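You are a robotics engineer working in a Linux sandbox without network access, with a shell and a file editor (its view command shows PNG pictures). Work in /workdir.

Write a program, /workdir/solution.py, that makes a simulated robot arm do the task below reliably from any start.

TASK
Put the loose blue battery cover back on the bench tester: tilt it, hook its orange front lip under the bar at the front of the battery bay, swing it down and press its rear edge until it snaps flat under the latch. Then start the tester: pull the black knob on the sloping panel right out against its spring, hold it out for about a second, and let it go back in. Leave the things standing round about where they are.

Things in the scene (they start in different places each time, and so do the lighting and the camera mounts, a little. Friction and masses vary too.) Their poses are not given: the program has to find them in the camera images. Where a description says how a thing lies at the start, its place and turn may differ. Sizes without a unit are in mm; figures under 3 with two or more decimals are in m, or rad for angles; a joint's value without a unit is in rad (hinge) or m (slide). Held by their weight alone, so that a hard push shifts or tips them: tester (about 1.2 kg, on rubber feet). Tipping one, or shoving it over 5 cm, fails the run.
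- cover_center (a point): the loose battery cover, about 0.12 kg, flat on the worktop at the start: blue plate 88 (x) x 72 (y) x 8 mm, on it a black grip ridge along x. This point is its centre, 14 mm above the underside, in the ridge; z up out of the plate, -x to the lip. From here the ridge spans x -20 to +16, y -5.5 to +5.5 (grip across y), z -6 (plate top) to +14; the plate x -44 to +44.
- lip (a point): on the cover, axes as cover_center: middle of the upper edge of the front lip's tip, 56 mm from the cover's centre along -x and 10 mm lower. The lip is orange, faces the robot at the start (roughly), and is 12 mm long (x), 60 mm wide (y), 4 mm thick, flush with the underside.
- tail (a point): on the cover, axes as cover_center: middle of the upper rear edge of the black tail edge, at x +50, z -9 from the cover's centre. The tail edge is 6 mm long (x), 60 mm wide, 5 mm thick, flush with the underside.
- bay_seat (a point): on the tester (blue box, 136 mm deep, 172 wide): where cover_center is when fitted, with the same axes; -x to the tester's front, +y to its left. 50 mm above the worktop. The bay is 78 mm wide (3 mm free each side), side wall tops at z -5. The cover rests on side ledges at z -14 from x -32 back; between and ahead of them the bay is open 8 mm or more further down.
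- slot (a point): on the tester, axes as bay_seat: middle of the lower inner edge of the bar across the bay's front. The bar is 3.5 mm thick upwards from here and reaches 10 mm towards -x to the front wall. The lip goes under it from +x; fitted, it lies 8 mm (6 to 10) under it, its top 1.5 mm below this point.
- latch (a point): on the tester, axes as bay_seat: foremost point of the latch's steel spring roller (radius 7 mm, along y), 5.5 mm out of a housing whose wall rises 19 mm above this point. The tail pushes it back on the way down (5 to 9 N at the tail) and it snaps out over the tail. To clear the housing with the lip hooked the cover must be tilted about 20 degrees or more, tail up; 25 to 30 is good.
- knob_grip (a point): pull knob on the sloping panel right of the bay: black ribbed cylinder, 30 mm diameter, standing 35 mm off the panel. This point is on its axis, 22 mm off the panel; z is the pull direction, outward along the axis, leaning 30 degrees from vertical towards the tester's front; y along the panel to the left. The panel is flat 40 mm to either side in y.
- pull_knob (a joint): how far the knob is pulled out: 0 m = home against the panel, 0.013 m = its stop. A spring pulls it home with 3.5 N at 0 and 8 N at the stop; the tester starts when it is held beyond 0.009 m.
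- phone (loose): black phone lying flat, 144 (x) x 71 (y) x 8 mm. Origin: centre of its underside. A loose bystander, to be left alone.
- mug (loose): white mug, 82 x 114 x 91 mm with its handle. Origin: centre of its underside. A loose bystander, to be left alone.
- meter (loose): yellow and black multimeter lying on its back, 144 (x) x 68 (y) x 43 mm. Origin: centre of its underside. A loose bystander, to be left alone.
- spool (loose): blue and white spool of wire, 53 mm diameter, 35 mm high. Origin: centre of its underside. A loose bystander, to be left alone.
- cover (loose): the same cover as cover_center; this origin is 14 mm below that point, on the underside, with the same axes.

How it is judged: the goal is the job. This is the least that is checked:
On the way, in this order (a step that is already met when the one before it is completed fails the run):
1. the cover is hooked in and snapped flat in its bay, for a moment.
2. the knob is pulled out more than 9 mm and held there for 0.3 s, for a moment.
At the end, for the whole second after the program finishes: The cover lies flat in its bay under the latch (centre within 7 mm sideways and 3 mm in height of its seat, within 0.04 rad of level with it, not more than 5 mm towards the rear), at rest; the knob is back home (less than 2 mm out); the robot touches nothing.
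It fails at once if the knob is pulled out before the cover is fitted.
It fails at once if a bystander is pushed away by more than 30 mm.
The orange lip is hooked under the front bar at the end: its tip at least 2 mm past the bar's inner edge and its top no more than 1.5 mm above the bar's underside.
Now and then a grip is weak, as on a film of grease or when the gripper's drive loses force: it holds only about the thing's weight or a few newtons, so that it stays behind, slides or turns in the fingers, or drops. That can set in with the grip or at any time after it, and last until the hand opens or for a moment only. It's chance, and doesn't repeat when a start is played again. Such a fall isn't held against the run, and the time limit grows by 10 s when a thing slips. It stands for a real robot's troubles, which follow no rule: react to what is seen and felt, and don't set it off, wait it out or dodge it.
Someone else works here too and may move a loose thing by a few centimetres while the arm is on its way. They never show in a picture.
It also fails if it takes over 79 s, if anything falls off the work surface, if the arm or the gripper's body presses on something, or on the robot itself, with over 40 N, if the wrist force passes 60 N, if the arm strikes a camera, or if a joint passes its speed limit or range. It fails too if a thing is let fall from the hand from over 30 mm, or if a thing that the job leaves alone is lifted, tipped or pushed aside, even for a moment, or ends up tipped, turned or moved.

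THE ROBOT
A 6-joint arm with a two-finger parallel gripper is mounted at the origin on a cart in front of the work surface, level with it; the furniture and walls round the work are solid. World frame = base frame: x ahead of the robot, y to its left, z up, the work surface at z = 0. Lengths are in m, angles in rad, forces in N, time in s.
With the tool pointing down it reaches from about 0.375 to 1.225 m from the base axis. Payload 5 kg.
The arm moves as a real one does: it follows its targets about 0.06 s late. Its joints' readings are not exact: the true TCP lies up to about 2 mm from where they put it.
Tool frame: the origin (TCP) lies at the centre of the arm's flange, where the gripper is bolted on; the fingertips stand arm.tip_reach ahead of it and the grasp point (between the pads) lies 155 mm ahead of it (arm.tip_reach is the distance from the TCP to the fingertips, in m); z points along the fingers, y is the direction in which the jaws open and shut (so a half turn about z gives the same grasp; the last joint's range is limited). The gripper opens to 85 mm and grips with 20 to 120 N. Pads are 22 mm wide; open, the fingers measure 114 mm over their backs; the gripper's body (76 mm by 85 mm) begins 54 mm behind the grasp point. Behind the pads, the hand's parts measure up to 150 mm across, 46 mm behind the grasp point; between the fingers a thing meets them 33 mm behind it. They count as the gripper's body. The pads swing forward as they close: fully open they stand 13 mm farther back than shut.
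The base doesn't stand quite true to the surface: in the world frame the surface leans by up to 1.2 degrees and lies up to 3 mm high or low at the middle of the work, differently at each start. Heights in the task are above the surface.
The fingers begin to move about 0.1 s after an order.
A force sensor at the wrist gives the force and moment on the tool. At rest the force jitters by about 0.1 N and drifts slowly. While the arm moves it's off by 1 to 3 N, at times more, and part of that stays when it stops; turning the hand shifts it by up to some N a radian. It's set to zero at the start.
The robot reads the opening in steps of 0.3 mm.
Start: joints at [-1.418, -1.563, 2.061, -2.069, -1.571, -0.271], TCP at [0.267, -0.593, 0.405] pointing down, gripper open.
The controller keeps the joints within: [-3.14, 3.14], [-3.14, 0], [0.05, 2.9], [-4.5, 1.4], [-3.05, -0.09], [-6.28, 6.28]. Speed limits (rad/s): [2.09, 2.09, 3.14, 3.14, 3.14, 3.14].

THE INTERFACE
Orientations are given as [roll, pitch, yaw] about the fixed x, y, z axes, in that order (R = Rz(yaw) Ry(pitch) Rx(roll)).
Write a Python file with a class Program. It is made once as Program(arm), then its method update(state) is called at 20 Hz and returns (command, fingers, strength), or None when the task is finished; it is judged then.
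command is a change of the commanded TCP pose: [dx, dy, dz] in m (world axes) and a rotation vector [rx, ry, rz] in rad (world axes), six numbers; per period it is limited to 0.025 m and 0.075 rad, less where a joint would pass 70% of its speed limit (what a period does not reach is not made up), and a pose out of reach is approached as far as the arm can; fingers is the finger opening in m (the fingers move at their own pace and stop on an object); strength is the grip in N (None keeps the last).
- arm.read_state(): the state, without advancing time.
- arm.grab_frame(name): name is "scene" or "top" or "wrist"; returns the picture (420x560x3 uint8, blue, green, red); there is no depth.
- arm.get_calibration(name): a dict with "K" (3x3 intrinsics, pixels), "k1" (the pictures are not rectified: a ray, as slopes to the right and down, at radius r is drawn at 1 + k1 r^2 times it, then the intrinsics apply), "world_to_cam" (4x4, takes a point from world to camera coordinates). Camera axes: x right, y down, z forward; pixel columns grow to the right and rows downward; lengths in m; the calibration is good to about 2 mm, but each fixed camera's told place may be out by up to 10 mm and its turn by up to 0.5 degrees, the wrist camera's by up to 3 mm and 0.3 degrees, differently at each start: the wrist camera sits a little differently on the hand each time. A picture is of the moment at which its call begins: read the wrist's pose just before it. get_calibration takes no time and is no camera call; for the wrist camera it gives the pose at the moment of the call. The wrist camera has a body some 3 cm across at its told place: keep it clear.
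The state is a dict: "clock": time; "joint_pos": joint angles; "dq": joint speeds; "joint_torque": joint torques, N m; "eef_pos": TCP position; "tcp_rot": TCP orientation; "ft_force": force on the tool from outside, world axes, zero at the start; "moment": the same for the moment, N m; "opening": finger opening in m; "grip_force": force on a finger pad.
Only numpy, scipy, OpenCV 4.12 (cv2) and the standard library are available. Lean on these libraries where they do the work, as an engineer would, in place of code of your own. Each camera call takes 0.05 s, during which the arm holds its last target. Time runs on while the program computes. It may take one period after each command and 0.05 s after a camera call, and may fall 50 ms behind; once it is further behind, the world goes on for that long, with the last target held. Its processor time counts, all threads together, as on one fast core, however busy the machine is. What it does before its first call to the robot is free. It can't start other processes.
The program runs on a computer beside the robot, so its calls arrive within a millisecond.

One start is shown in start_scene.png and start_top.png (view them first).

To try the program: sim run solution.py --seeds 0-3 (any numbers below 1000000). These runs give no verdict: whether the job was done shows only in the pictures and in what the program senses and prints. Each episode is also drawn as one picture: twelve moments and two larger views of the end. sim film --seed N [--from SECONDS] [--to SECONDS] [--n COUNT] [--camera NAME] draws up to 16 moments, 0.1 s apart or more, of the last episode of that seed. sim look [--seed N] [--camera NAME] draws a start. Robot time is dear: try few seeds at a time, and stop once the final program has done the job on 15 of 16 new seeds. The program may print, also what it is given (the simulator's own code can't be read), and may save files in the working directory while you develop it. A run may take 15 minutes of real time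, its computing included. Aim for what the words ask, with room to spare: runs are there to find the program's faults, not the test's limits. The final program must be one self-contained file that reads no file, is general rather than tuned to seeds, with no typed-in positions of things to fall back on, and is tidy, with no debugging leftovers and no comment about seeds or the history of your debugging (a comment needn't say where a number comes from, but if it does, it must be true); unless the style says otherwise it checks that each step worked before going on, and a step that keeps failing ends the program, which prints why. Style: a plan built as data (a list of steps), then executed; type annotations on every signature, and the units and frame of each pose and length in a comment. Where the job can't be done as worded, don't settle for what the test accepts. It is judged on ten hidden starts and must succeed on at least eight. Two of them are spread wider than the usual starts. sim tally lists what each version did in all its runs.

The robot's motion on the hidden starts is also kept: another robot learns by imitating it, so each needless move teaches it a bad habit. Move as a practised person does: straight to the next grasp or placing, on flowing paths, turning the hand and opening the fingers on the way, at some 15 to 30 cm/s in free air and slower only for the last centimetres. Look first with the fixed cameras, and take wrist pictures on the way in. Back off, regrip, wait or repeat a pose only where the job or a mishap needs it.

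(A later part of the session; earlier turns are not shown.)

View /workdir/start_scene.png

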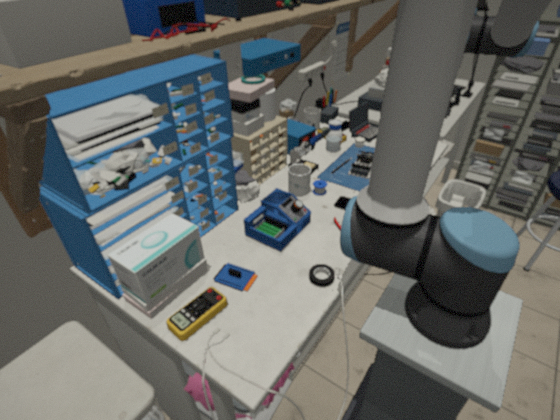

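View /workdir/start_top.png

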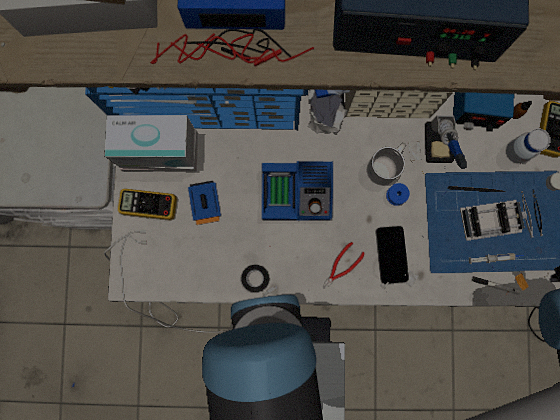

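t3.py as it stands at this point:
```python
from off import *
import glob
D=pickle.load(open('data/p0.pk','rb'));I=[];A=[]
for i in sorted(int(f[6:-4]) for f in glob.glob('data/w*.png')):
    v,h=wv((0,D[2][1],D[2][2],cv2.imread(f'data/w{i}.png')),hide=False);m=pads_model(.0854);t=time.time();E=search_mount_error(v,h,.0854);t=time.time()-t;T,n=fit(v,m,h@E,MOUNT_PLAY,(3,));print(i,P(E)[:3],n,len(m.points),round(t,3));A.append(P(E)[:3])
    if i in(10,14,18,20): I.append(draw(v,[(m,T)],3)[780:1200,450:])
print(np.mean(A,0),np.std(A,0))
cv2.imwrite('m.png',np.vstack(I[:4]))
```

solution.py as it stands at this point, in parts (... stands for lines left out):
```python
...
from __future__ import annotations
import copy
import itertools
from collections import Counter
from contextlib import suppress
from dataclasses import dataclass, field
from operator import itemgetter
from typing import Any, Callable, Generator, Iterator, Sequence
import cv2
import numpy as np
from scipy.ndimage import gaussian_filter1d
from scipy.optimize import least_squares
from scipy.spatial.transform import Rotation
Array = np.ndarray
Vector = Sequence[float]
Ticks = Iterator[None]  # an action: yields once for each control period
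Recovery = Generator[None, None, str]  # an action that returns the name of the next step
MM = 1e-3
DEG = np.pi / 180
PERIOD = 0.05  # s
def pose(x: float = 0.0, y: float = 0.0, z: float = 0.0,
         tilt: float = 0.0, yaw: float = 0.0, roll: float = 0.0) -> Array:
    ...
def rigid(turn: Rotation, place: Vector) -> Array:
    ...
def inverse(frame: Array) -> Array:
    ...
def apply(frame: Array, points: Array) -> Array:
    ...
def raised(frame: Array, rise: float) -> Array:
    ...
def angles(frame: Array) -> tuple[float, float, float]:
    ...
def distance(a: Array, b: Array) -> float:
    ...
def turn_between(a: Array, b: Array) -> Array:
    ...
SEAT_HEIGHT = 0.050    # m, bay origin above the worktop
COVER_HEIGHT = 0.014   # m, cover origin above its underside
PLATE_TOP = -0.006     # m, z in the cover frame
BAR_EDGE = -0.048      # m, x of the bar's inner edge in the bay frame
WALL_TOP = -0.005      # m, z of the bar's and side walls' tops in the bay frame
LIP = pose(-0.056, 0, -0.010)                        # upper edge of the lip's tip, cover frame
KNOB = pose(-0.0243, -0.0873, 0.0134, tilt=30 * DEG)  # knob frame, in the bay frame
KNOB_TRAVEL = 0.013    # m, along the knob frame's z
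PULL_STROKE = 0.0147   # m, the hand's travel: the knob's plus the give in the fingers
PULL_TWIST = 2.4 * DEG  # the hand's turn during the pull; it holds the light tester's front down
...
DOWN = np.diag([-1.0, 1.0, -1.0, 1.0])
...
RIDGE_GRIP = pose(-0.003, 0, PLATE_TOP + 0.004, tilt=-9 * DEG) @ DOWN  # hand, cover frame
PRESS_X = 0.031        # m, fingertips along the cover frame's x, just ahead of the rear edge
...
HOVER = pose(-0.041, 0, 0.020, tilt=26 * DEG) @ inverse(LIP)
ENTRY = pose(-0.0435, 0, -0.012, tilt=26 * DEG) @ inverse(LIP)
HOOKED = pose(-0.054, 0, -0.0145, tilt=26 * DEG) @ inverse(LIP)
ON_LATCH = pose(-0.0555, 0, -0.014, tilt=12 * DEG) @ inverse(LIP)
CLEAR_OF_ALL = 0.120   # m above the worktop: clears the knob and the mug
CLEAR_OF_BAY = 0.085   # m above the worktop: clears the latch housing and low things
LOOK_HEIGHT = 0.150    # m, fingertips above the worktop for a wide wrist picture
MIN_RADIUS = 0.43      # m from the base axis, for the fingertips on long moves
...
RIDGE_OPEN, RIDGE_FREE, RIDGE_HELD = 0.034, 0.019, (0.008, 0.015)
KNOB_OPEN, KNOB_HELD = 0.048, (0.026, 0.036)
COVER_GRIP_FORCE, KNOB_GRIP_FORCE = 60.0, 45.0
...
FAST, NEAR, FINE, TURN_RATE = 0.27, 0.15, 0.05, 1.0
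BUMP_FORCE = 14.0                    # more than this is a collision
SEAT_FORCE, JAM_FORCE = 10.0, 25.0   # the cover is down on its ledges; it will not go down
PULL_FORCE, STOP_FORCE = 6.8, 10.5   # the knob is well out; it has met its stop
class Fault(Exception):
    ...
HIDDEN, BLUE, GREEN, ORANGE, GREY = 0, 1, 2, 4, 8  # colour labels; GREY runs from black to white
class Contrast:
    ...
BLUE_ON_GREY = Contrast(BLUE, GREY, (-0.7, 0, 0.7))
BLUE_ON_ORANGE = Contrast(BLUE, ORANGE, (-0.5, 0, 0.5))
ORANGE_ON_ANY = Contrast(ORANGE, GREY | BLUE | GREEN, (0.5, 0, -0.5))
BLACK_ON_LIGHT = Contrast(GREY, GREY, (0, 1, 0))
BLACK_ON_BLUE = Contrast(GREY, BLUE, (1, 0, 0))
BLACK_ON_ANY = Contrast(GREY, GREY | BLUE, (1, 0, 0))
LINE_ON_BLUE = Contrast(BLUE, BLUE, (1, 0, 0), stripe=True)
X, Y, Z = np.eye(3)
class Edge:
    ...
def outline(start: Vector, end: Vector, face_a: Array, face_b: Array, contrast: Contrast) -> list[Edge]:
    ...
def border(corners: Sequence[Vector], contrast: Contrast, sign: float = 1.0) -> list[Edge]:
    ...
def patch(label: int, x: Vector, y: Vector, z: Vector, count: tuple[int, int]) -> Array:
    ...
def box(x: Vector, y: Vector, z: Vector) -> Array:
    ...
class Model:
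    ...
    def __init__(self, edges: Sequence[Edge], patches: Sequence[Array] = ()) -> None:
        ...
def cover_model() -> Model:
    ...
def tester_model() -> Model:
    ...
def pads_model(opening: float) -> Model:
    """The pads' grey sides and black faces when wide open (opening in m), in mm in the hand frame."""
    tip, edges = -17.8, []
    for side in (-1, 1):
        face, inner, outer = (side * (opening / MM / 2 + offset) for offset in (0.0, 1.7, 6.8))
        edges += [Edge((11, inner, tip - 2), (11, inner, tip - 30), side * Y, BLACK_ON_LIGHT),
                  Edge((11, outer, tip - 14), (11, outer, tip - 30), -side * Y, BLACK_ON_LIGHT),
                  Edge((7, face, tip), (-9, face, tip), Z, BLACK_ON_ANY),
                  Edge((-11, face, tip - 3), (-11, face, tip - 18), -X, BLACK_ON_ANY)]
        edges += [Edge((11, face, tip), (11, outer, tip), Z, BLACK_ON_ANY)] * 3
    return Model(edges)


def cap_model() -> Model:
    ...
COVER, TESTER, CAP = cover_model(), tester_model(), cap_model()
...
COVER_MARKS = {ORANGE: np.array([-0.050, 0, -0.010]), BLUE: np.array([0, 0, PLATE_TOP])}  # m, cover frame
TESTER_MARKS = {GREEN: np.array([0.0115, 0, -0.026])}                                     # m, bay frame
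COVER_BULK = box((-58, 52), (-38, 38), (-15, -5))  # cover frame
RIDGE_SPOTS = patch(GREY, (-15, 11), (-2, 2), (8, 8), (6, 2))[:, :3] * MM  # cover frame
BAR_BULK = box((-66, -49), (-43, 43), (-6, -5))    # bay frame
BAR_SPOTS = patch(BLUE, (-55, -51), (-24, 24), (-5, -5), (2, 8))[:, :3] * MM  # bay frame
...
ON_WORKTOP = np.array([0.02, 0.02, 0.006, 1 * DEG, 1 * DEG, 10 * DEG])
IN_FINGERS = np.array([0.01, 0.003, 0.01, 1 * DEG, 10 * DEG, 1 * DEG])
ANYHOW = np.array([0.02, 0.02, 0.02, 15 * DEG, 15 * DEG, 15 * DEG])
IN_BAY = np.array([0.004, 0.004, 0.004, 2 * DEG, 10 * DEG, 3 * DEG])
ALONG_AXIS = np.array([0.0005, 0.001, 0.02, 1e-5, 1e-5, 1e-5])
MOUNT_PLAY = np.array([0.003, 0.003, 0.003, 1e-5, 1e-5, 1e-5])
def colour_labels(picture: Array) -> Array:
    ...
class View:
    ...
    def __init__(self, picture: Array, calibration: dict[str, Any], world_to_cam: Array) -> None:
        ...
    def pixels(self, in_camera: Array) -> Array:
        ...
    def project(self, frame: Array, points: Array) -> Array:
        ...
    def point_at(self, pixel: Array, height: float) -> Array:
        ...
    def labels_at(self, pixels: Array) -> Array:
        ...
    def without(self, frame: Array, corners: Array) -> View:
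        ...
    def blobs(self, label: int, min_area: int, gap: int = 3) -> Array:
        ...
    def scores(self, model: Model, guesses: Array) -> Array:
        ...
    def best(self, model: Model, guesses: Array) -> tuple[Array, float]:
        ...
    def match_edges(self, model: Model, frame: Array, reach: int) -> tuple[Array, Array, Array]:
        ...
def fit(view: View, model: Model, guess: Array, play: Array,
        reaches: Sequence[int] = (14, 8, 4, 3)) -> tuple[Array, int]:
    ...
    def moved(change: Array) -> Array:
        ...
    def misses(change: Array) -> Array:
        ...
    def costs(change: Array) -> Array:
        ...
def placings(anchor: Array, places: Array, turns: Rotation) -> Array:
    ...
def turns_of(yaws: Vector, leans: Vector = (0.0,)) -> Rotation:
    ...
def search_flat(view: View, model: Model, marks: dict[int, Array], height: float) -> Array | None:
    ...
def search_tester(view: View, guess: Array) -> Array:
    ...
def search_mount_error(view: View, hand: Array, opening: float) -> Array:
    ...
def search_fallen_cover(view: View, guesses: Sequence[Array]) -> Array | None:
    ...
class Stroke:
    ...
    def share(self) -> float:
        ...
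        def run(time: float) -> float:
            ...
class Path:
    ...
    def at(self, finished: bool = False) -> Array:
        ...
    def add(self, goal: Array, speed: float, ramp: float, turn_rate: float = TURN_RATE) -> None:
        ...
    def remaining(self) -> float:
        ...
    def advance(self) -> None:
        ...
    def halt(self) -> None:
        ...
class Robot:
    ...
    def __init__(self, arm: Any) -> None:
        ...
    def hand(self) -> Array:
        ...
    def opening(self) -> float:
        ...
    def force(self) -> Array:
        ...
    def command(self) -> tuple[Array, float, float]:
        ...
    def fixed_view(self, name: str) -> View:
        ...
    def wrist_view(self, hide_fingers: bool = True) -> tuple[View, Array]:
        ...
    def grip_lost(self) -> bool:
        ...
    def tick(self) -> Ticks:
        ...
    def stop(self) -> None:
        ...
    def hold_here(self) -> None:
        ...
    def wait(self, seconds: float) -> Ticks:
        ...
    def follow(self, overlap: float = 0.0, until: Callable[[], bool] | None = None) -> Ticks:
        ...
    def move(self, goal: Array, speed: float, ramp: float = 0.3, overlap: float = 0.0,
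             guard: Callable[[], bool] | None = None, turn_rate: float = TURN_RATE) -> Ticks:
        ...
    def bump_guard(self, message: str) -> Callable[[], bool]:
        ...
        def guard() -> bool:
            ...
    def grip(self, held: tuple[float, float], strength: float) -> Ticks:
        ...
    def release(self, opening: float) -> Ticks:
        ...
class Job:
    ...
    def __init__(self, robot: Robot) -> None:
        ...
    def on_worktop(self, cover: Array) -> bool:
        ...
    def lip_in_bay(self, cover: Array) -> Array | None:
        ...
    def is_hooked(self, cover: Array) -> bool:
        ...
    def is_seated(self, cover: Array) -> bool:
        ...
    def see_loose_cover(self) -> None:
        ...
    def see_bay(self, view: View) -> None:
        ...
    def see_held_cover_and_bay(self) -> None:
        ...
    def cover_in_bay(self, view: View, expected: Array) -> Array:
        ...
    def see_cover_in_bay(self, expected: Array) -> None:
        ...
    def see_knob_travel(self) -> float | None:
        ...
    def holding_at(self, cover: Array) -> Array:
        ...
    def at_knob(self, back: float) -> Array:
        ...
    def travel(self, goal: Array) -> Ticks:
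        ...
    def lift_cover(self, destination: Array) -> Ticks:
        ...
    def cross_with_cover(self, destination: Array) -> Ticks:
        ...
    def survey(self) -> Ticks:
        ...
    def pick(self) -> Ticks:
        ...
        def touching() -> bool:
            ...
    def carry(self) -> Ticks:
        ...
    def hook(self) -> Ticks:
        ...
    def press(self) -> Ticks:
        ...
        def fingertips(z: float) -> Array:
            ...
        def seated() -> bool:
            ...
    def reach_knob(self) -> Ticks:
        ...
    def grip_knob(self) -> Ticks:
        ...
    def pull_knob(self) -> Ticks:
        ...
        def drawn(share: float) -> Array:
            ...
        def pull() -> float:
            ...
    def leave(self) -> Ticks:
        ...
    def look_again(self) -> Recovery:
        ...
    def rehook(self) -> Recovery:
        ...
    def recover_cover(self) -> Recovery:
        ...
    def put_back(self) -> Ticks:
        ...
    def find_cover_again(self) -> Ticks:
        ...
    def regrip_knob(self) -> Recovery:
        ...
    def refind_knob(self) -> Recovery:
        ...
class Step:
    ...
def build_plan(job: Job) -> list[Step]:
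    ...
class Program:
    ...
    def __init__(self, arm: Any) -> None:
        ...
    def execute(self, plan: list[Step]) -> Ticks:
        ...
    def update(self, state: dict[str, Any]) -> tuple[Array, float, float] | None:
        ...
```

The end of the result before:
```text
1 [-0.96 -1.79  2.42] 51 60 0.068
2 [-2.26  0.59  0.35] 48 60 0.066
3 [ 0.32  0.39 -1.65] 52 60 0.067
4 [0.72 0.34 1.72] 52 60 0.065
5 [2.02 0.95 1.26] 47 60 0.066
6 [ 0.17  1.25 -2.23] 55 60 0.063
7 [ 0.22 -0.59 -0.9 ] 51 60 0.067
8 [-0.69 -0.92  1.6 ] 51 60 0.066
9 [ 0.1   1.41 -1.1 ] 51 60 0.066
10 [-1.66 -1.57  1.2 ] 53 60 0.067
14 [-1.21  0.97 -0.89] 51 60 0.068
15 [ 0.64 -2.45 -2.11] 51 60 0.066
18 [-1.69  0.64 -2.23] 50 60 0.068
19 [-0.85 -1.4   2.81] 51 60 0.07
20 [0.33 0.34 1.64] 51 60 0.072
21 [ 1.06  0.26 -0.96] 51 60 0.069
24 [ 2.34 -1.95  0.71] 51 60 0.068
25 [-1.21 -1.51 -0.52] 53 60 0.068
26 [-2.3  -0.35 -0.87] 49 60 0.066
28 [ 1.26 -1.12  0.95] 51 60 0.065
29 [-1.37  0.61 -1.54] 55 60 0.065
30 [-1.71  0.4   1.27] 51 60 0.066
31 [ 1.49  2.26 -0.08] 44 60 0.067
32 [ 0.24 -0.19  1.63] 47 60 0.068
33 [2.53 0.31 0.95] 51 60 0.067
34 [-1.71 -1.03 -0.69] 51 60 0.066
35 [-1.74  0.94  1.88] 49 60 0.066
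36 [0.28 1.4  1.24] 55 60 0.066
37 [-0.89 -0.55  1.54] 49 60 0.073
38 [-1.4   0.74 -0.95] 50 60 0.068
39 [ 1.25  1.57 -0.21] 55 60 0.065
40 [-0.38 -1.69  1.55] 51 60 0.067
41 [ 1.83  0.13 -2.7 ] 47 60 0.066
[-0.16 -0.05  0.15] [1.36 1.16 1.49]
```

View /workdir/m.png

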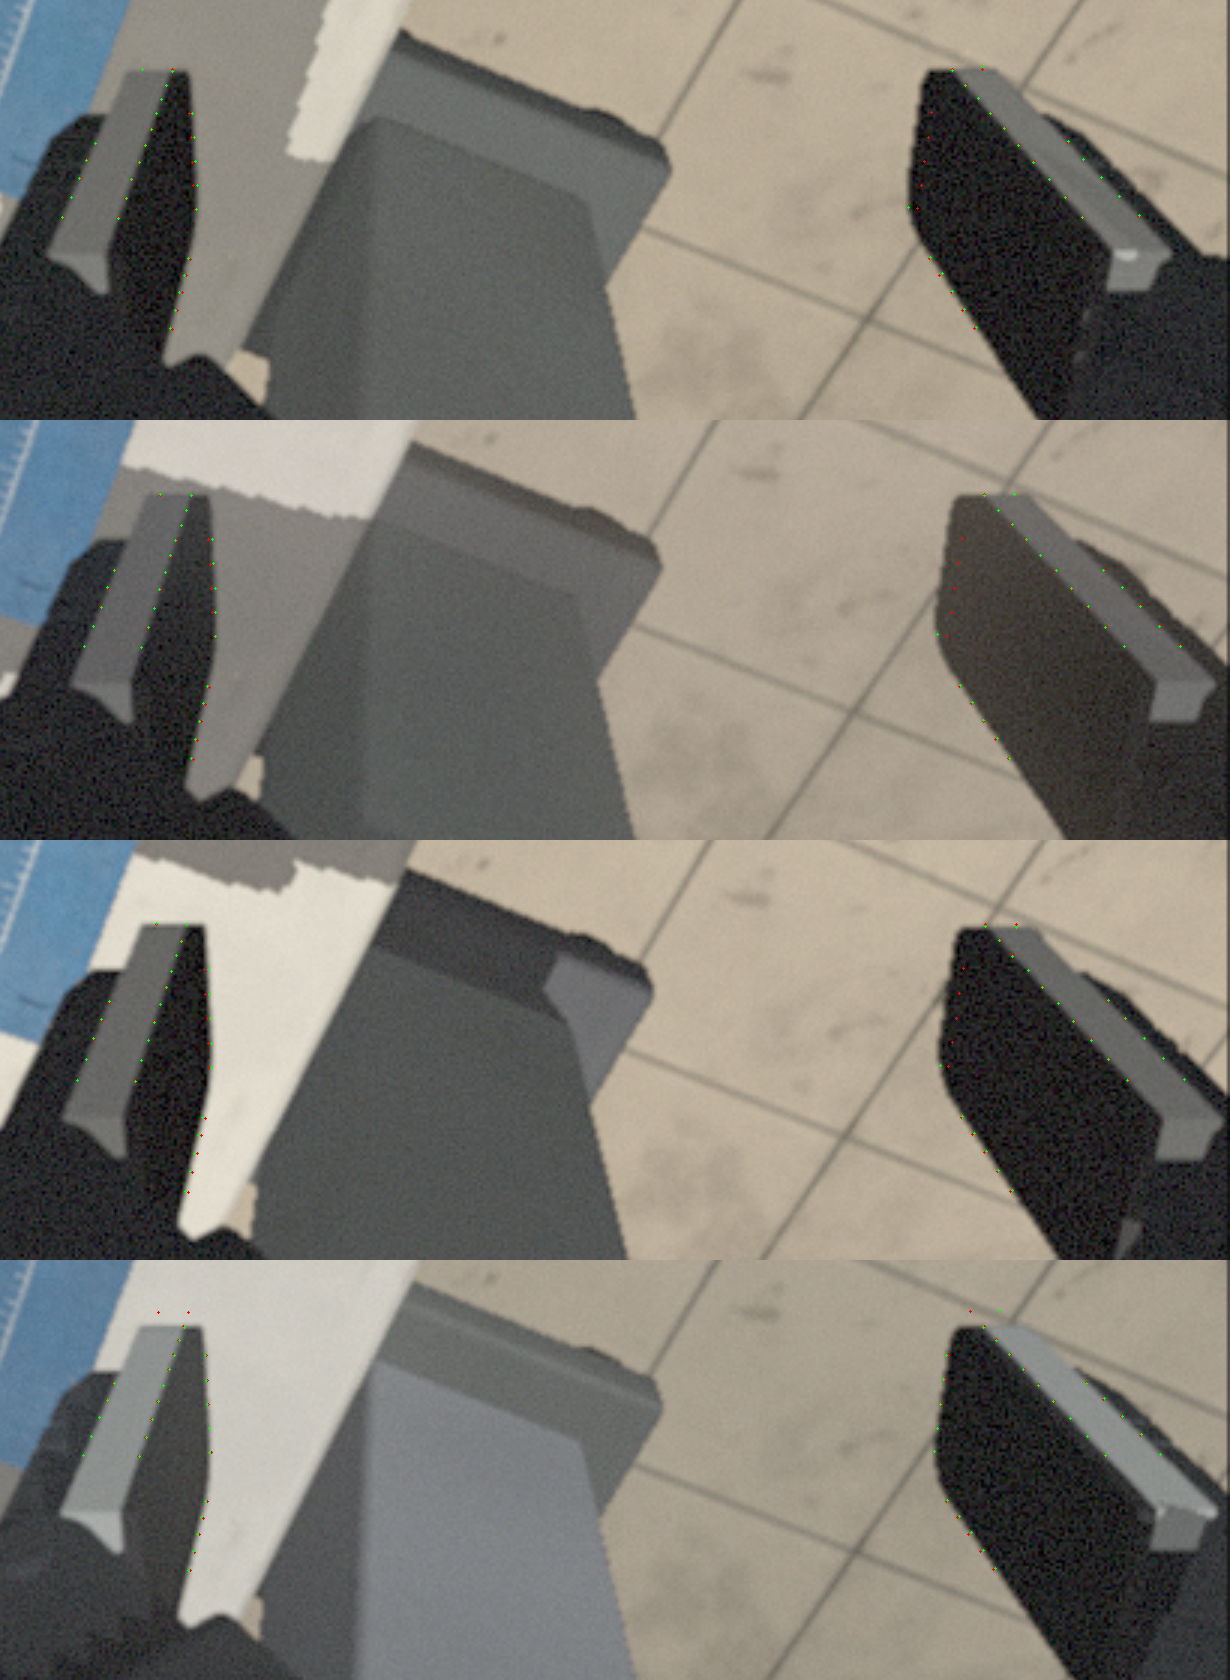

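```bash
cd /workdir; sed -i 's/Edge((7, face, tip), (-9, face, tip), Z/Edge((7, face, tip + 3), (-8, face, tip + 3), Z/; s/Edge((-11, face, tip - 3), (-11, face, tip - 18), -X/Edge((-11.3, face, tip - 3), (-11.3, face, tip - 18), -X/' solution.py;  OMP_NUM_THREADS=1 python3 t3.py; cat >> t3.py <<'E'
G={}
for i in sorted(int(f[6:-4]) for f in glob.glob('data/w*.png')):
    v,h=wv((0,D[2][1],D[2][2],cv2.imread(f'data/w{i}.png')),hide=False);T=h@search_mount_error(v,h,.0854)
    p,f,nn=v.match_edges(m,T,3);r=((f-v.project(T,p))*nn).sum(1)
    for q,x in zip(p,r): G.setdefault(tuple((q*1e3).round(1).tolist()),[]).append(x)
for k in sorted(G,key=lambda k:(k[1],k[0])): print(k,np.median(G[k]).round(1),len(G[k]),end=' | ')
E
python3 t3.py | tail -1
```

```text
1 [-0.99 -1.79 -0.81] 52 60 0.074
2 [-2.19  0.54  0.1 ] 49 60 0.07
3 [ 0.31  0.32 -1.62] 54 60 0.073
4 [0.7  0.27 1.81] 55 60 0.069
5 [2.03 0.9  1.03] 51 60 0.07
6 [ 0.18  1.18 -2.27] 56 60 0.07
7 [ 0.23 -0.63 -1.05] 55 60 0.072
8 [-0.65 -0.93 -0.89] 52 60 0.072
9 [ 0.09  1.38 -1.09] 55 60 0.067
10 [-1.63 -1.66  1.16] 51 60 0.07
14 [-1.22  0.92 -0.82] 54 60 0.072
15 [ 0.65 -2.49 -2.13] 59 60 0.07
18 [-1.67  0.59 -2.34] 53 60 0.072
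19 [-0.81 -1.39  0.09] 53 60 0.074
20 [ 0.31  0.35 -1.47] 52 60 0.072
21 [ 1.08  0.23 -1.06] 55 60 0.071
24 [ 2.35 -2.04  0.73] 55 60 0.073
25 [-1.21 -1.6  -0.5 ] 53 60 0.07
26 [-2.27 -0.41 -1.01] 53 60 0.07
28 [ 1.3  -1.14  0.85] 52 60 0.066
29 [-1.36  0.52 -1.54] 52 60 0.067
30 [-1.7   0.33  1.27] 52 60 0.069
31 [ 1.5   2.24 -0.73] 52 60 0.07
32 [ 0.25 -0.15 -1.25] 53 60 0.071
33 [2.6  0.27 0.61] 50 60 0.069
34 [-1.68 -1.06 -0.8 ] 55 60 0.067
35 [-1.72  0.84  1.9 ] 55 60 0.071
36 [0.31 1.32 1.17] 53 60 0.066
37 [-0.85 -0.58  1.41] 51 60 0.069
38 [-1.37  0.71 -1.06] 51 60 0.068
39 [ 1.26  1.49 -0.19] 54 60 0.065
40 [-0.39 -1.76  1.65] 55 60 0.066
41 [ 1.83  0.08 -2.64] 52 60 0.067
[-0.14 -0.1  -0.35] [1.36 1.16 1.29]
(11.0, -49.5, -33.4) 0.0 33 | (11.0, -49.5, -36.6) -0.0 33 | (11.0, -49.5, -39.8) 0.0 33 | (11.0, -49.5, -43.0) 0.0 33 | (11.0, -49.5, -46.2) 0.0 33 | (11.0, -47.8, -17.8) 0.1 99 | (11.0, -44.4, -21.4) -0.3 33 | (11.0, -44.4, -24.5) -0.2 33 | (11.0, -44.4, -27.6) -0.3 33 | (11.0, -44.4, -30.7) -0.3 33 | (11.0, -44.4, -33.8) -0.3 33 | (11.0, -44.4, -36.9) -0.2 33 | (11.0, -44.4, -40.0) -0.2 33 | (11.0, -44.4, -43.1) -0.3 33 | (11.0, -44.4, -46.2) -0.2 33 | (11.0, -44.4, -17.8) -0.1 99 | (-11.3, -42.7, -22.3) -0.9 33 | (-11.3, -42.7, -25.3) -0.9 33 | (-11.3, -42.7, -28.3) -0.9 33 | (-11.3, -42.7, -31.3) -1.0 33 | (-11.3, -42.7, -34.3) -1.0 33 | (-6.5, -42.7, -14.8) -0.3 33 | (-3.5, -42.7, -14.8) -0.2 33 | (-0.5, -42.7, -14.8) -0.2 33 | (2.5, -42.7, -14.8) -0.2 33 | (5.5, -42.7, -14.8) -0.2 33 | (-11.3, 42.7, -22.3) -1.2 33 | (-11.3, 42.7, -25.3) -1.2 33 | (-11.3, 42.7, -28.3) -1.2 33 | (-11.3, 42.7, -31.3) -1.3 33 | (-11.3, 42.7, -34.3) -1.3 33 | (-6.5, 42.7, -14.8) 0.2 33 | (-3.5, 42.7, -14.8) 0.3 33 | (-0.5, 42.7, -14.8) 0.2 33 | (2.5, 42.7, -14.8) 0.1 33 | (5.5, 42.7, -14.8) 0.2 33 | (11.0, 44.4, -21.4) -0.2 33 | (11.0, 44.4, -24.5) -0.1 33 | (11.0, 44.4, -27.6) -0.1 33 | (11.0, 44.4, -30.7) -0.1 33 | (11.0, 44.4, -33.8) -0.1 33 | (11.0, 44.4, -36.9) -0.1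 33 | (11.0, 44.4, -40.0) -0.1 33 | (11.0, 44.4, -43.1) 0.0 33 | (11.0, 44.4, -46.2) -0.0 33 | (11.0, 44.4, -17.8) -0.3 99 | (11.0, 47.8, -17.8) 0.1 93 | (11.0, 49.5, -33.4) -0.1 33 | (11.0, 49.5, -36.6) -0.1 33 | (11.0, 49.5, -39.8) -0.2 33 | (11.0, 49.5, -43.0) -0.1 32 | (11.0, 49.5, -46.2) -0.1 33 |
```

```bash
cd /workdir; sed -i 's/(-11.3, face/(-10, face/g' solution.py; python3 t3.py | head -34 | awk '{printf "%s; ",$0}'; echo
run(){ (cat solution.py harness.txt inject.txt; echo "MODES=$2") > dev.py; sim run dev.py --seeds $1; }
run 10 "['knob','entry']"; sed -n '/^# -* the job$/,$p' solution.py
```

```text
1 [-1.05 -1.79 -0.7 ] 52 60 0.073; 2 [-2.25  0.54  0.16] 52 60 0.068; 3 [ 0.24  0.31 -1.49] 58 60 0.07; 4 [0.63 0.27 1.91] 60 60 0.069; 5 [1.98 0.88 1.05] 56 60 0.069; 6 [ 0.1   1.18 -2.18] 56 60 0.071; 7 [ 0.15 -0.62 -1.  ] 58 60 0.07; 8 [-0.73 -0.93 -0.81] 56 60 0.074; 9 [ 0.03  1.39 -1.01] 57 60 0.07; 10 [-1.74 -1.64  1.18] 57 60 0.071; 14 [-1.3   0.91 -0.69] 56 60 0.066; 15 [ 0.58 -2.49 -2.04] 55 60 0.067; 18 [-1.7   0.59 -2.35] 55 60 0.07; 19 [-0.87 -1.4   0.21] 55 60 0.069; 20 [ 0.24  0.36 -1.37] 54 60 0.064; 21 [ 1.03  0.23 -0.98] 59 60 0.062; 24 [ 2.26 -2.04  0.9 ] 60 60 0.071; 25 [-1.28 -1.6  -0.39] 58 60 0.066; 26 [-2.31 -0.43 -0.96] 55 60 0.068; 28 [ 1.24 -1.15  0.9 ] 57 60 0.068; 29 [-1.47  0.53 -1.38] 59 60 0.072; 30 [-1.78  0.31  1.37] 56 60 0.069; 31 [ 1.45  2.23 -0.71] 53 60 0.07; 32 [ 0.2  -0.18 -1.2 ] 55 60 0.073; 33 [2.55 0.25 0.62] 55 60 0.072; 34 [-1.73 -1.06 -0.72] 57 60 0.064; 35 [-1.82  0.84  1.89] 60 60 0.069; 36 [0.26 1.32 1.23] 59 60 0.066; 37 [-0.93 -0.62  1.54] 58 60 0.069; 38 [-1.43  0.7  -1.  ] 54 60 0.07; 39 [ 1.19  1.5  -0.1 ] 57 60 0.07; 40 [-0.47 -1.76  1.77] 59 60 0.071; 41 [ 1.79  0.09 -2.56] 52 60 0.068; [-0.21 -0.1  -0.27] [1.36 1.16 1.28]; 
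seed 10: ran (13.12 s, 1.27 s of it while the program computed)
  peaks (forces smoothed over 0.04 s; joint_speed as a share of its limit): {'wrist_N': 6.66, 'joint_speed': 0.46}
  printed:
    mount [-1.8 -1.6  1.3] id 90b5 cover [ 470.6 -232.6   14.    -0.    33.     0. ] bay [506.8 -21.1  50.   -0.   -9.    0. ]
    1.90 loose_cove [ 472.5 -239.7   12.3    0.3   32.9   -0.3] [30, 14, 132] 0.030
    2.60 loose_cove [ 472.1 -239.4   13.5    0.4   33.1   -0.1] [105] 0.023
    INJECT knob 4.95 [   0.4 -113.3   94.4]
    carry: the grip was lost
    giving up: the cover is not to be found with its ridge up
seed 10 drawn, picture: /workdir/pics/film_20_10.png
1 run
# ---------------------------------------------------------------- the job

class Job:
    """The steps of the job, and what is known about the parts."""

    def __init__(self, robot: Robot) -> None:
        self.robot = robot
        self.cover = np.eye(4)  # world frame: where it last lay
        self.bay = np.eye(4)    # world frame
        self.in_hand = inverse(RIDGE_GRIP)  # the held cover, hand frame
        self.spare_place = np.eye(4)  # world frame: where the cover last lay on the worktop
        self.bay_seen_close = False
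        self.faults: Counter[str] = Counter()  # by step name

    # -- looking

    def on_worktop(self, cover: Array) -> bool:
        """Whether a world pose of the cover lies flat on the worktop."""
        return cover[2, 3] < COVER_HEIGHT + 0.014 and cover[2, 2] > np.cos(5 * DEG)

    def lip_in_bay(self, cover: Array) -> Array | None:
        """The lip's tip (m, bay frame) if it is down inside the bay, for a world pose of the cover."""
        local = inverse(self.bay) @ cover
        tip = (local @ LIP)[:3, 3]
        inside = -0.064 < tip[0] < -0.025 and abs(tip[1]) < 0.012 and -0.035 < tip[2] < WALL_TOP - 0.001
        return tip if inside and abs(angles(local)[1]) < 12 * DEG else None

    def is_hooked(self, cover: Array) -> bool:
        """Whether a world pose of the cover has its lip under the bar and is ready to be pressed."""
        tip, local = self.lip_in_bay(cover), inverse(self.bay) @ cover
        tilt, _, roll = angles(local)
        return (tip is not None and tip[0] < BAR_EDGE - 0.003 and abs(local[1, 3]) < 0.0045
                and tilt < 17 * DEG and abs(roll) < 6 * DEG)

    def is_seated(self, cover: Array) -> bool:
        """Whether a world pose of the cover is hooked in and flat in the bay."""
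        local = inverse(self.bay) @ cover
        return self.is_hooked(cover) and abs(angles(local)[0]) < 3.5 * DEG and abs(local[2, 3]) < 0.003

    def see_loose_cover(self) -> None:
        """Update the cover's pose from a wrist picture; it may have been moved."""
        view, _ = self.robot.wrist_view()
        guess, play = self.cover, ANYHOW
        if self.on_worktop(self.cover):
            found = search_flat(view, COVER, COVER_MARKS, self.cover[2, 3])
            guess, play = self.cover if found is None else found, ON_WORKTOP
        cover, support = fit(view, COVER, guess, play)
        if support < 25:
            raise Fault("the cover is not where it was")
        self.cover = cover

    def see_bay(self, view: View) -> None:
        """Update the bay's pose from a wrist picture."""
        bay, support = fit(view, TESTER, self.bay, ON_WORKTOP) if self.bay_seen_close else (self.bay, 0)
        if support < 50:
            bay, support = fit(view, TESTER, search_tester(view, self.bay), ON_WORKTOP)
        if support < 50:
            raise Fault("the tester is not where it was")
        self.bay, self.bay_seen_close = bay, True

    def see_held_cover_and_bay(self) -> None:
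        """Measure the cover in the hand and the bay in one picture, so that camera errors cancel."""
        view, hand = self.robot.wrist_view()
        guess = hand @ self.in_hand
        if view.scores(COVER, guess[None])[0] < 0.85:
            slips = itertools.product(np.arange(-12, 13, 4) * MM, np.arange(-15, 4, 3) * MM, np.arange(-24, 25, 8) * DEG)
            guess, _ = view.best(COVER, guess @ np.array([pose(x, 0, z, tilt) for x, z, tilt in slips]))
        cover, support = fit(view, COVER, guess, IN_FINGERS)
        if support < 25:
            raise Fault("the cover cannot be made out in the hand")
        self.in_hand = inverse(hand) @ cover
        slip = RIDGE_GRIP @ self.in_hand
        if abs(angles(slip)[0]) > 14 * DEG or slip[2, 3] < -0.010:
            raise Fault("the cover has slipped in the fingers")
        self.see_bay(view.without(cover, COVER_BULK))

    def cover_in_bay(self, view: View, expected: Array) -> Array:
        """World pose of a cover that is expected, with its lip under the bar, at a pose in the bay frame."""
        if (view.labels_at(view.project(self.bay, BAR_SPOTS)) == ORANGE).mean() > 0.2:
            raise Fault("the lip lies on top of the bar")
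        view = view.without(self.bay, BAR_BULK)
        cover, support = fit(view, COVER, self.bay @ expected, IN_BAY)
        if support < 14 or view.scores(COVER, cover[None])[0] < 0.7:
            raise Fault("the cover cannot be made out in the bay")
        return cover

    def see_cover_in_bay(self, expected: Array) -> None:
        """Update the bay's pose and that of the cover, which is expected at a pose in the bay frame."""
        view, _ = self.robot.wrist_view()
        self.see_bay(view.without(self.bay @ expected, COVER_BULK))
        self.cover = self.cover_in_bay(view, expected)

    def see_knob_travel(self) -> float | None:
        """How far (m) the knob stands out from the tester, or None if the picture does not tell."""
        view, _ = self.robot.wrist_view()
        bay, support = fit(view, TESTER, self.bay, ON_WORKTOP)
        knob = (bay if support >= 30 else self.bay) @ KNOB
        cap, support = max((fit(view, CAP, knob @ pose(z=z), ALONG_AXIS) for z in (KNOB_TRAVEL, 0.003)),
                           key=itemgetter(1))
        return float((inverse(knob) @ cap)[2, 3]) if support >= 12 else None

    # -- moving

    def holding_at(self, cover: Array) -> Array:
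        """The hand's world pose that puts the held cover at a world pose."""
        return cover @ inverse(self.in_hand)

    def at_knob(self, back: float) -> Array:
        """The hand's world pose, back (m) out from its grip on the knob; more upright near the base."""
        knob = self.bay @ KNOB
        upright = np.interp(np.linalg.norm(knob[:2, 3]), (0.39, 0.45), (24 * DEG, 12 * DEG))
        return knob @ pose(z=0.010 + back, tilt=-upright) @ DOWN

    def travel(self, goal: Array) -> Ticks:
        """Cross free air to a world pose, bending round the base; returns while still slowing down."""
        start = self.robot.path.at(finished=True)
        middle = rigid(Rotation.from_rotvec(turn_between(start, goal) / 2) * Rotation.from_matrix(start[:3, :3]),
                       (start[:3, 3] + goal[:3, 3]) / 2)
        radius = np.linalg.norm(middle[:2, 3])
        if radius < MIN_RADIUS and distance(start, goal) > 0.5:
            middle[:2, 3] *= MIN_RADIUS / radius
            yield from self.robot.move(middle, FAST, ramp=0.45, overlap=0.45)
        yield from self.robot.move(goal, FAST, ramp=0.45, overlap=0.3)

    def lift_cover(self, destination: Array) -> Ticks:
        """Lift the held cover high enough to cross to a world pose, unhooking it first if need be."""
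        robot = self.robot
        cover = robot.path.at(finished=True) @ self.in_hand
        tip = self.lip_in_bay(cover)
        if tip is not None:
            guard = robot.bump_guard("the cover is stuck in the bay")
            for waypoint in (HOOKED, ENTRY) if tip[0] < BAR_EDGE + 0.002 else ():
                cover = self.bay @ waypoint
                yield from robot.move(self.holding_at(cover), FINE, overlap=0.1, guard=guard, turn_rate=0.4)
        ends = [(inverse(self.bay) @ end)[:3, 3] for end in (cover, destination)]
        over_bay = all(np.linalg.norm(end[:2]) < 0.03 for end in ends)
        on_left = all(-0.02 < end[1] < 0.17 for end in ends)
        clear = SEAT_HEIGHT + 0.020 if over_bay else CLEAR_OF_BAY if on_left else CLEAR_OF_ALL
        rise = clear - apply(cover, COVER_BULK)[:, 2].min()
        if rise > 0.005:
            yield from robot.move(raised(self.holding_at(cover), rise), FAST, ramp=0.35, overlap=0.4)

    def cross_with_cover(self, destination: Array) -> Ticks:
        """Carry the cover, its lowest point kept level, to above a world pose."""
        cover = self.robot.path.at(finished=True) @ self.in_hand
        lowest = [apply(end, COVER_BULK)[:, 2].min() for end in (cover, destination)]
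        yield from self.travel(self.holding_at(raised(destination, max(lowest[0] - lowest[1], 0.0))))

    # -- the steps

    def survey(self) -> Ticks:
        """Find both parts from above, and the wrist camera's true place from the pads it sees."""
        robot = self.robot
        view = robot.fixed_view("top")
        bay = search_flat(view, TESTER, TESTER_MARKS, SEAT_HEIGHT)
        cover = search_flat(view, COVER, COVER_MARKS, COVER_HEIGHT)
        if bay is None or cover is None:
            raise Fault(f"the top camera does not show the {'tester' if bay is None else 'cover'}")
        self.bay, self.cover = bay, cover
        view, hand = robot.wrist_view(hide_fingers=False)
        robot.mount_error = search_mount_error(view, hand, robot.opening())
        yield from robot.tick()

    def pick(self) -> Ticks:
        """Grip the cover by its ridge, looking at it on the way in."""
        robot = self.robot
        robot.fingers = RIDGE_OPEN
        above = self.cover @ pose(z=0.04) @ RIDGE_GRIP
        yield from self.travel(raised(above, max(CLEAR_OF_ALL - above[2, 3], 0.0)))
        self.see_loose_cover()
        for _ in range(4):
            aimed = self.cover
            yield from robot.move(aimed @ pose(z=0.028) @ RIDGE_GRIP, NEAR, overlap=0.2)
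            self.see_loose_cover()
            if distance(aimed, self.cover) < 0.008:
                break
        else:
            raise Fault("the cover does not stay put")
        grip, zero = self.cover @ RIDGE_GRIP, robot.force()

        def touching() -> bool:
            return bool(np.linalg.norm(robot.force() - zero) > SEAT_FORCE)

        yield from robot.move(grip, FINE, 0.25, guard=touching)
        if touching():
            if distance(robot.hand(), grip) > 0.008:
                raise Fault("the fingers hit the cover")
            yield from robot.move(raised(robot.hand(), 0.002), FINE, 0.1)
        yield from robot.grip(RIDGE_HELD, COVER_GRIP_FORCE)
        self.in_hand = inverse(RIDGE_GRIP)
        if self.on_worktop(self.cover):
            self.spare_place = self.cover

    def carry(self) -> Ticks:
        """Bring the cover, tilted, to just above the bay."""
        yield from self.lift_cover(self.bay @ HOVER)
        yield from self.cross_with_cover(self.bay @ HOVER)
        self.see_held_cover_and_bay()
        for _ in range(3):
            aimed = self.holding_at(self.bay @ HOVER)
            yield from self.robot.move(aimed, NEAR, overlap=0.15)
            self.see_held_cover_and_bay()
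            if distance(aimed, self.holding_at(self.bay @ HOVER)) < 0.008:
                return
        raise Fault("the cover does not stay put in the fingers")

    def hook(self) -> Ticks:
        """Dip the lip into the bay, slide it under the bar and swing the tail down to the latch."""
        robot = self.robot
        guard = robot.bump_guard("the cover caught on the tester")
        yield from robot.move(self.holding_at(self.bay @ ENTRY), 0.07, 0.25, overlap=0.15, guard=guard)
        yield from robot.move(self.holding_at(self.bay @ HOOKED), FINE, 0.25, overlap=0.2, guard=guard)
        yield from robot.move(self.holding_at(self.bay @ ON_LATCH), FINE, guard=guard, turn_rate=0.45)
        yield from robot.release(RIDGE_FREE)
        self.see_cover_in_bay(ON_LATCH)
        if not self.is_hooked(self.cover):
            raise Fault("the lip is not hooked under the bar")

    def press(self) -> Ticks:
        """Press the cover's rear edge with the fingertips until it lies on its ledges."""
        robot = self.robot
        robot.fingers = RIDGE_FREE
        spot = apply(inverse(self.bay) @ self.cover, np.array([PRESS_X + 0.011, 0, PLATE_TOP]))

        def fingertips(z: float) -> Array:
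            return self.bay @ pose(PRESS_X, spot[1], z) @ DOWN

        above = fingertips(spot[2] + 0.005)
        if distance(robot.hand(), above) > 0.06:
            yield from self.travel(raised(above, 0.04))
        yield from robot.move(above, 0.10, 0.25, overlap=0.1)
        zero = robot.force()

        def seated() -> bool:
            push, height = (robot.force() - zero)[2], (inverse(self.bay) @ robot.hand())[2, 3] - PLATE_TOP
            if push > JAM_FORCE and height > 0.004:
                robot.hold_here()
                raise Fault("the cover does not snap down")
            return push > JAM_FORCE or (push > SEAT_FORCE and height < 0.002)

        yield from robot.move(fingertips(PLATE_TOP + 0.002), 0.035, 0.2, overlap=0.15, guard=seated)
        if not seated():
            yield from robot.move(fingertips(PLATE_TOP - 0.004), 0.008, 0.15, guard=seated)
        yield from robot.move(self.bay @ pose(0.005, 0, 0.070, tilt=5 * DEG) @ DOWN, 0.2, overlap=0.3)
        self.see_cover_in_bay(np.eye(4))
        if not self.is_seated(self.cover):
            raise Fault("the cover does not lie flat in its bay")

    def reach_knob(self) -> Ticks:
        """Bring the open fingers on to the knob's axis."""
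        self.robot.fingers = KNOB_OPEN
        yield from self.robot.move(self.at_knob(0.048), 0.22, 0.35, overlap=0.3)

    def grip_knob(self) -> Ticks:
        """Come down the knob's axis and grip it."""
        robot = self.robot
        yield from robot.move(self.at_knob(0.0), 0.10, guard=robot.bump_guard("the fingers hit the knob"))
        yield from robot.grip(KNOB_HELD, KNOB_GRIP_FORCE)

    def pull_knob(self) -> Ticks:
        """Pull the knob out to its stop, hold it there for a second and ease it home."""
        robot = self.robot
        home, grip = robot.path.at(), self.bay @ KNOB @ pose(z=0.024)

        def drawn(share: float) -> Array:
            return grip @ pose(z=share * PULL_STROKE, tilt=share * PULL_TWIST) @ inverse(grip) @ home

        def pull() -> float:
            return float((robot.unloaded_force - robot.force()) @ grip[:3, 2])

        yield from robot.move(drawn(1.0), 0.03, guard=lambda: pull() > STOP_FORCE)
        for _ in range(2):
            yield from robot.wait(0.45)
            travel = self.see_knob_travel()
            if not (pull() > PULL_FORCE if travel is None else travel > 0.0105):
                raise Fault("the knob did not stay out")
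        yield from robot.move(drawn(0.1), FINE, 0.2, overlap=0.1)

    def leave(self) -> Ticks:
        """Let go of the knob and draw the hand clear of it."""
        yield from self.robot.release(KNOB_OPEN)
        yield from self.robot.move(self.at_knob(0.055), NEAR)
        travel = self.see_knob_travel()
        if travel is not None and travel > 0.003:
            raise Fault("the knob has not gone back in")

    # -- after a mishap; each returns the name of the step to go on with

    def look_again(self) -> Recovery:
        """Wait a moment before the next try."""
        yield from self.robot.wait(0.3)
        return "survey"

    def rehook(self) -> Recovery:
        """Back out and aim afresh if the cover is still held and this is the first miss."""
        if self.robot.holding and self.faults["hook"] == 1:
            return "carry"
        return (yield from self.recover_cover())

    def recover_cover(self) -> Recovery:
        """Free the hand, find the cover and go on from how it lies."""
        if self.robot.holding:
            try:
                yield from self.put_back()
            except Fault as fault:
                print(f"putting the cover back: {fault}")
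                self.robot.stop()
        yield from self.robot.release(RIDGE_FREE)
        yield from self.find_cover_again()
        if self.is_seated(self.cover) and not self.faults["press"]:
            return "reach knob"
        return "press" if self.is_hooked(self.cover) and self.faults["press"] != 2 else "pick"

    def put_back(self) -> Ticks:
        """Set the held cover down where it came from, for a fresh grip."""
        robot = self.robot
        yield from self.lift_cover(self.spare_place)
        yield from self.cross_with_cover(self.spare_place)
        yield from robot.move(self.holding_at(raised(self.spare_place, 0.02)), NEAR, overlap=0.1)
        zero = robot.force()
        yield from robot.move(self.holding_at(raised(self.spare_place, -0.002)), 0.03,
                              guard=lambda: (robot.force() - zero)[2] > 5.0)

    def find_cover_again(self) -> Ticks:
        """Look for the cover below the hand, then further to its sides and over the bay."""
        robot = self.robot
        hand = robot.path.at()
        yield from robot.move(raised(hand, max(LOOK_HEIGHT - 0.02 - hand[2, 3], 0.0)), FAST, overlap=0.25)
        robot.fingers = RIDGE_OPEN
        here = pose(*hand[:2, 3], LOOK_HEIGHT, yaw=angles(self.bay)[1])
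        over_bay = raised(self.bay, LOOK_HEIGHT - self.bay[2, 3])
        for place in (here, here @ pose(0.03, -0.07), over_bay, over_bay @ pose(-0.06, 0.12),
                      over_bay @ pose(-0.06, -0.18)):
            yield from robot.move(place @ pose(-0.015, tilt=6 * DEG) @ DOWN, FAST, 0.35)
            view, _ = robot.wrist_view()
            with suppress(Fault):
                self.see_bay(view)
            for expected in (ON_LATCH, np.eye(4)):
                with suppress(Fault):
                    cover = self.cover_in_bay(view, expected)
                    if self.is_hooked(cover):
                        self.cover = cover
                        return
            cover = search_fallen_cover(view, [self.bay @ ENTRY])
            if cover is not None and cover[2, 2] > np.cos(45 * DEG):
                if GREY in view.labels_at(view.project(cover, RIDGE_SPOTS)):
                    self.cover = cover
                    return
        raise Fault("the cover is not to be found with its ridge up")

    def regrip_knob(self) -> Recovery:
        """Open the fingers where they are, for a fresh grip."""
        yield from self.robot.release(KNOB_OPEN)
        return "grip knob"

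    def refind_knob(self) -> Recovery:
        """Back off along the knob's axis and measure the tester again."""
        yield from self.robot.release(KNOB_OPEN)
        yield from self.robot.move(self.at_knob(0.07), NEAR)
        self.see_bay(self.robot.wrist_view()[0])
        return "reach knob"


# ---------------------------------------------------------------- the plan

@dataclass(frozen=True)
class Step:
    """An action that raises a Fault if it did not work, and what to do then."""
    name: str
    action: Callable[[], Ticks]
    recovery: Callable[[], Recovery]
    tries: int = 4


def build_plan(job: Job) -> list[Step]:
    return [Step("survey", job.survey, job.look_again),
            Step("pick", job.pick, job.recover_cover),
            Step("carry", job.carry, job.recover_cover),
            Step("hook", job.hook, job.rehook),
            Step("press", job.press, job.recover_cover),
            Step("reach knob", job.reach_knob, job.refind_knob),
            Step("grip knob", job.grip_knob, job.refind_knob),
            Step("pull knob", job.pull_knob, job.regrip_knob, tries=5),
            Step("leave", job.leave, job.refind_knob)]


class Program:
    """Executes the plan, one control period for each call of update."""

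    def __init__(self, arm: Any) -> None:
        cv2.setNumThreads(1)
        self.robot = Robot(arm)
        self.job = Job(self.robot)
        self.ticks = self.execute(build_plan(self.job))

    def execute(self, plan: list[Step]) -> Ticks:
        names, faults, index = [step.name for step in plan], self.job.faults, 0
        while index < len(plan):
            step = plan[index]
            try:
                yield from step.action()
                index += 1
                continue
            except Fault as fault:
                print(f"{step.name}: {fault}")
            self.robot.stop()
            faults[step.name] += 1
            try:
                if faults[step.name] >= step.tries:
                    raise Fault(f"'{step.name}' failed {step.tries} times")
                index = names.index((yield from step.recovery()))
            except Fault as fault:
                print(f"giving up: {fault}")
                return
        print("done: the cover is fitted and the knob was pulled")

    def update(self, state: dict[str, Any]) -> tuple[Array, float, float] | None:
        self.robot.state = state
        try:
            next(self.ticks)
        except StopIteration:
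            return None
        return self.robot.command()
```

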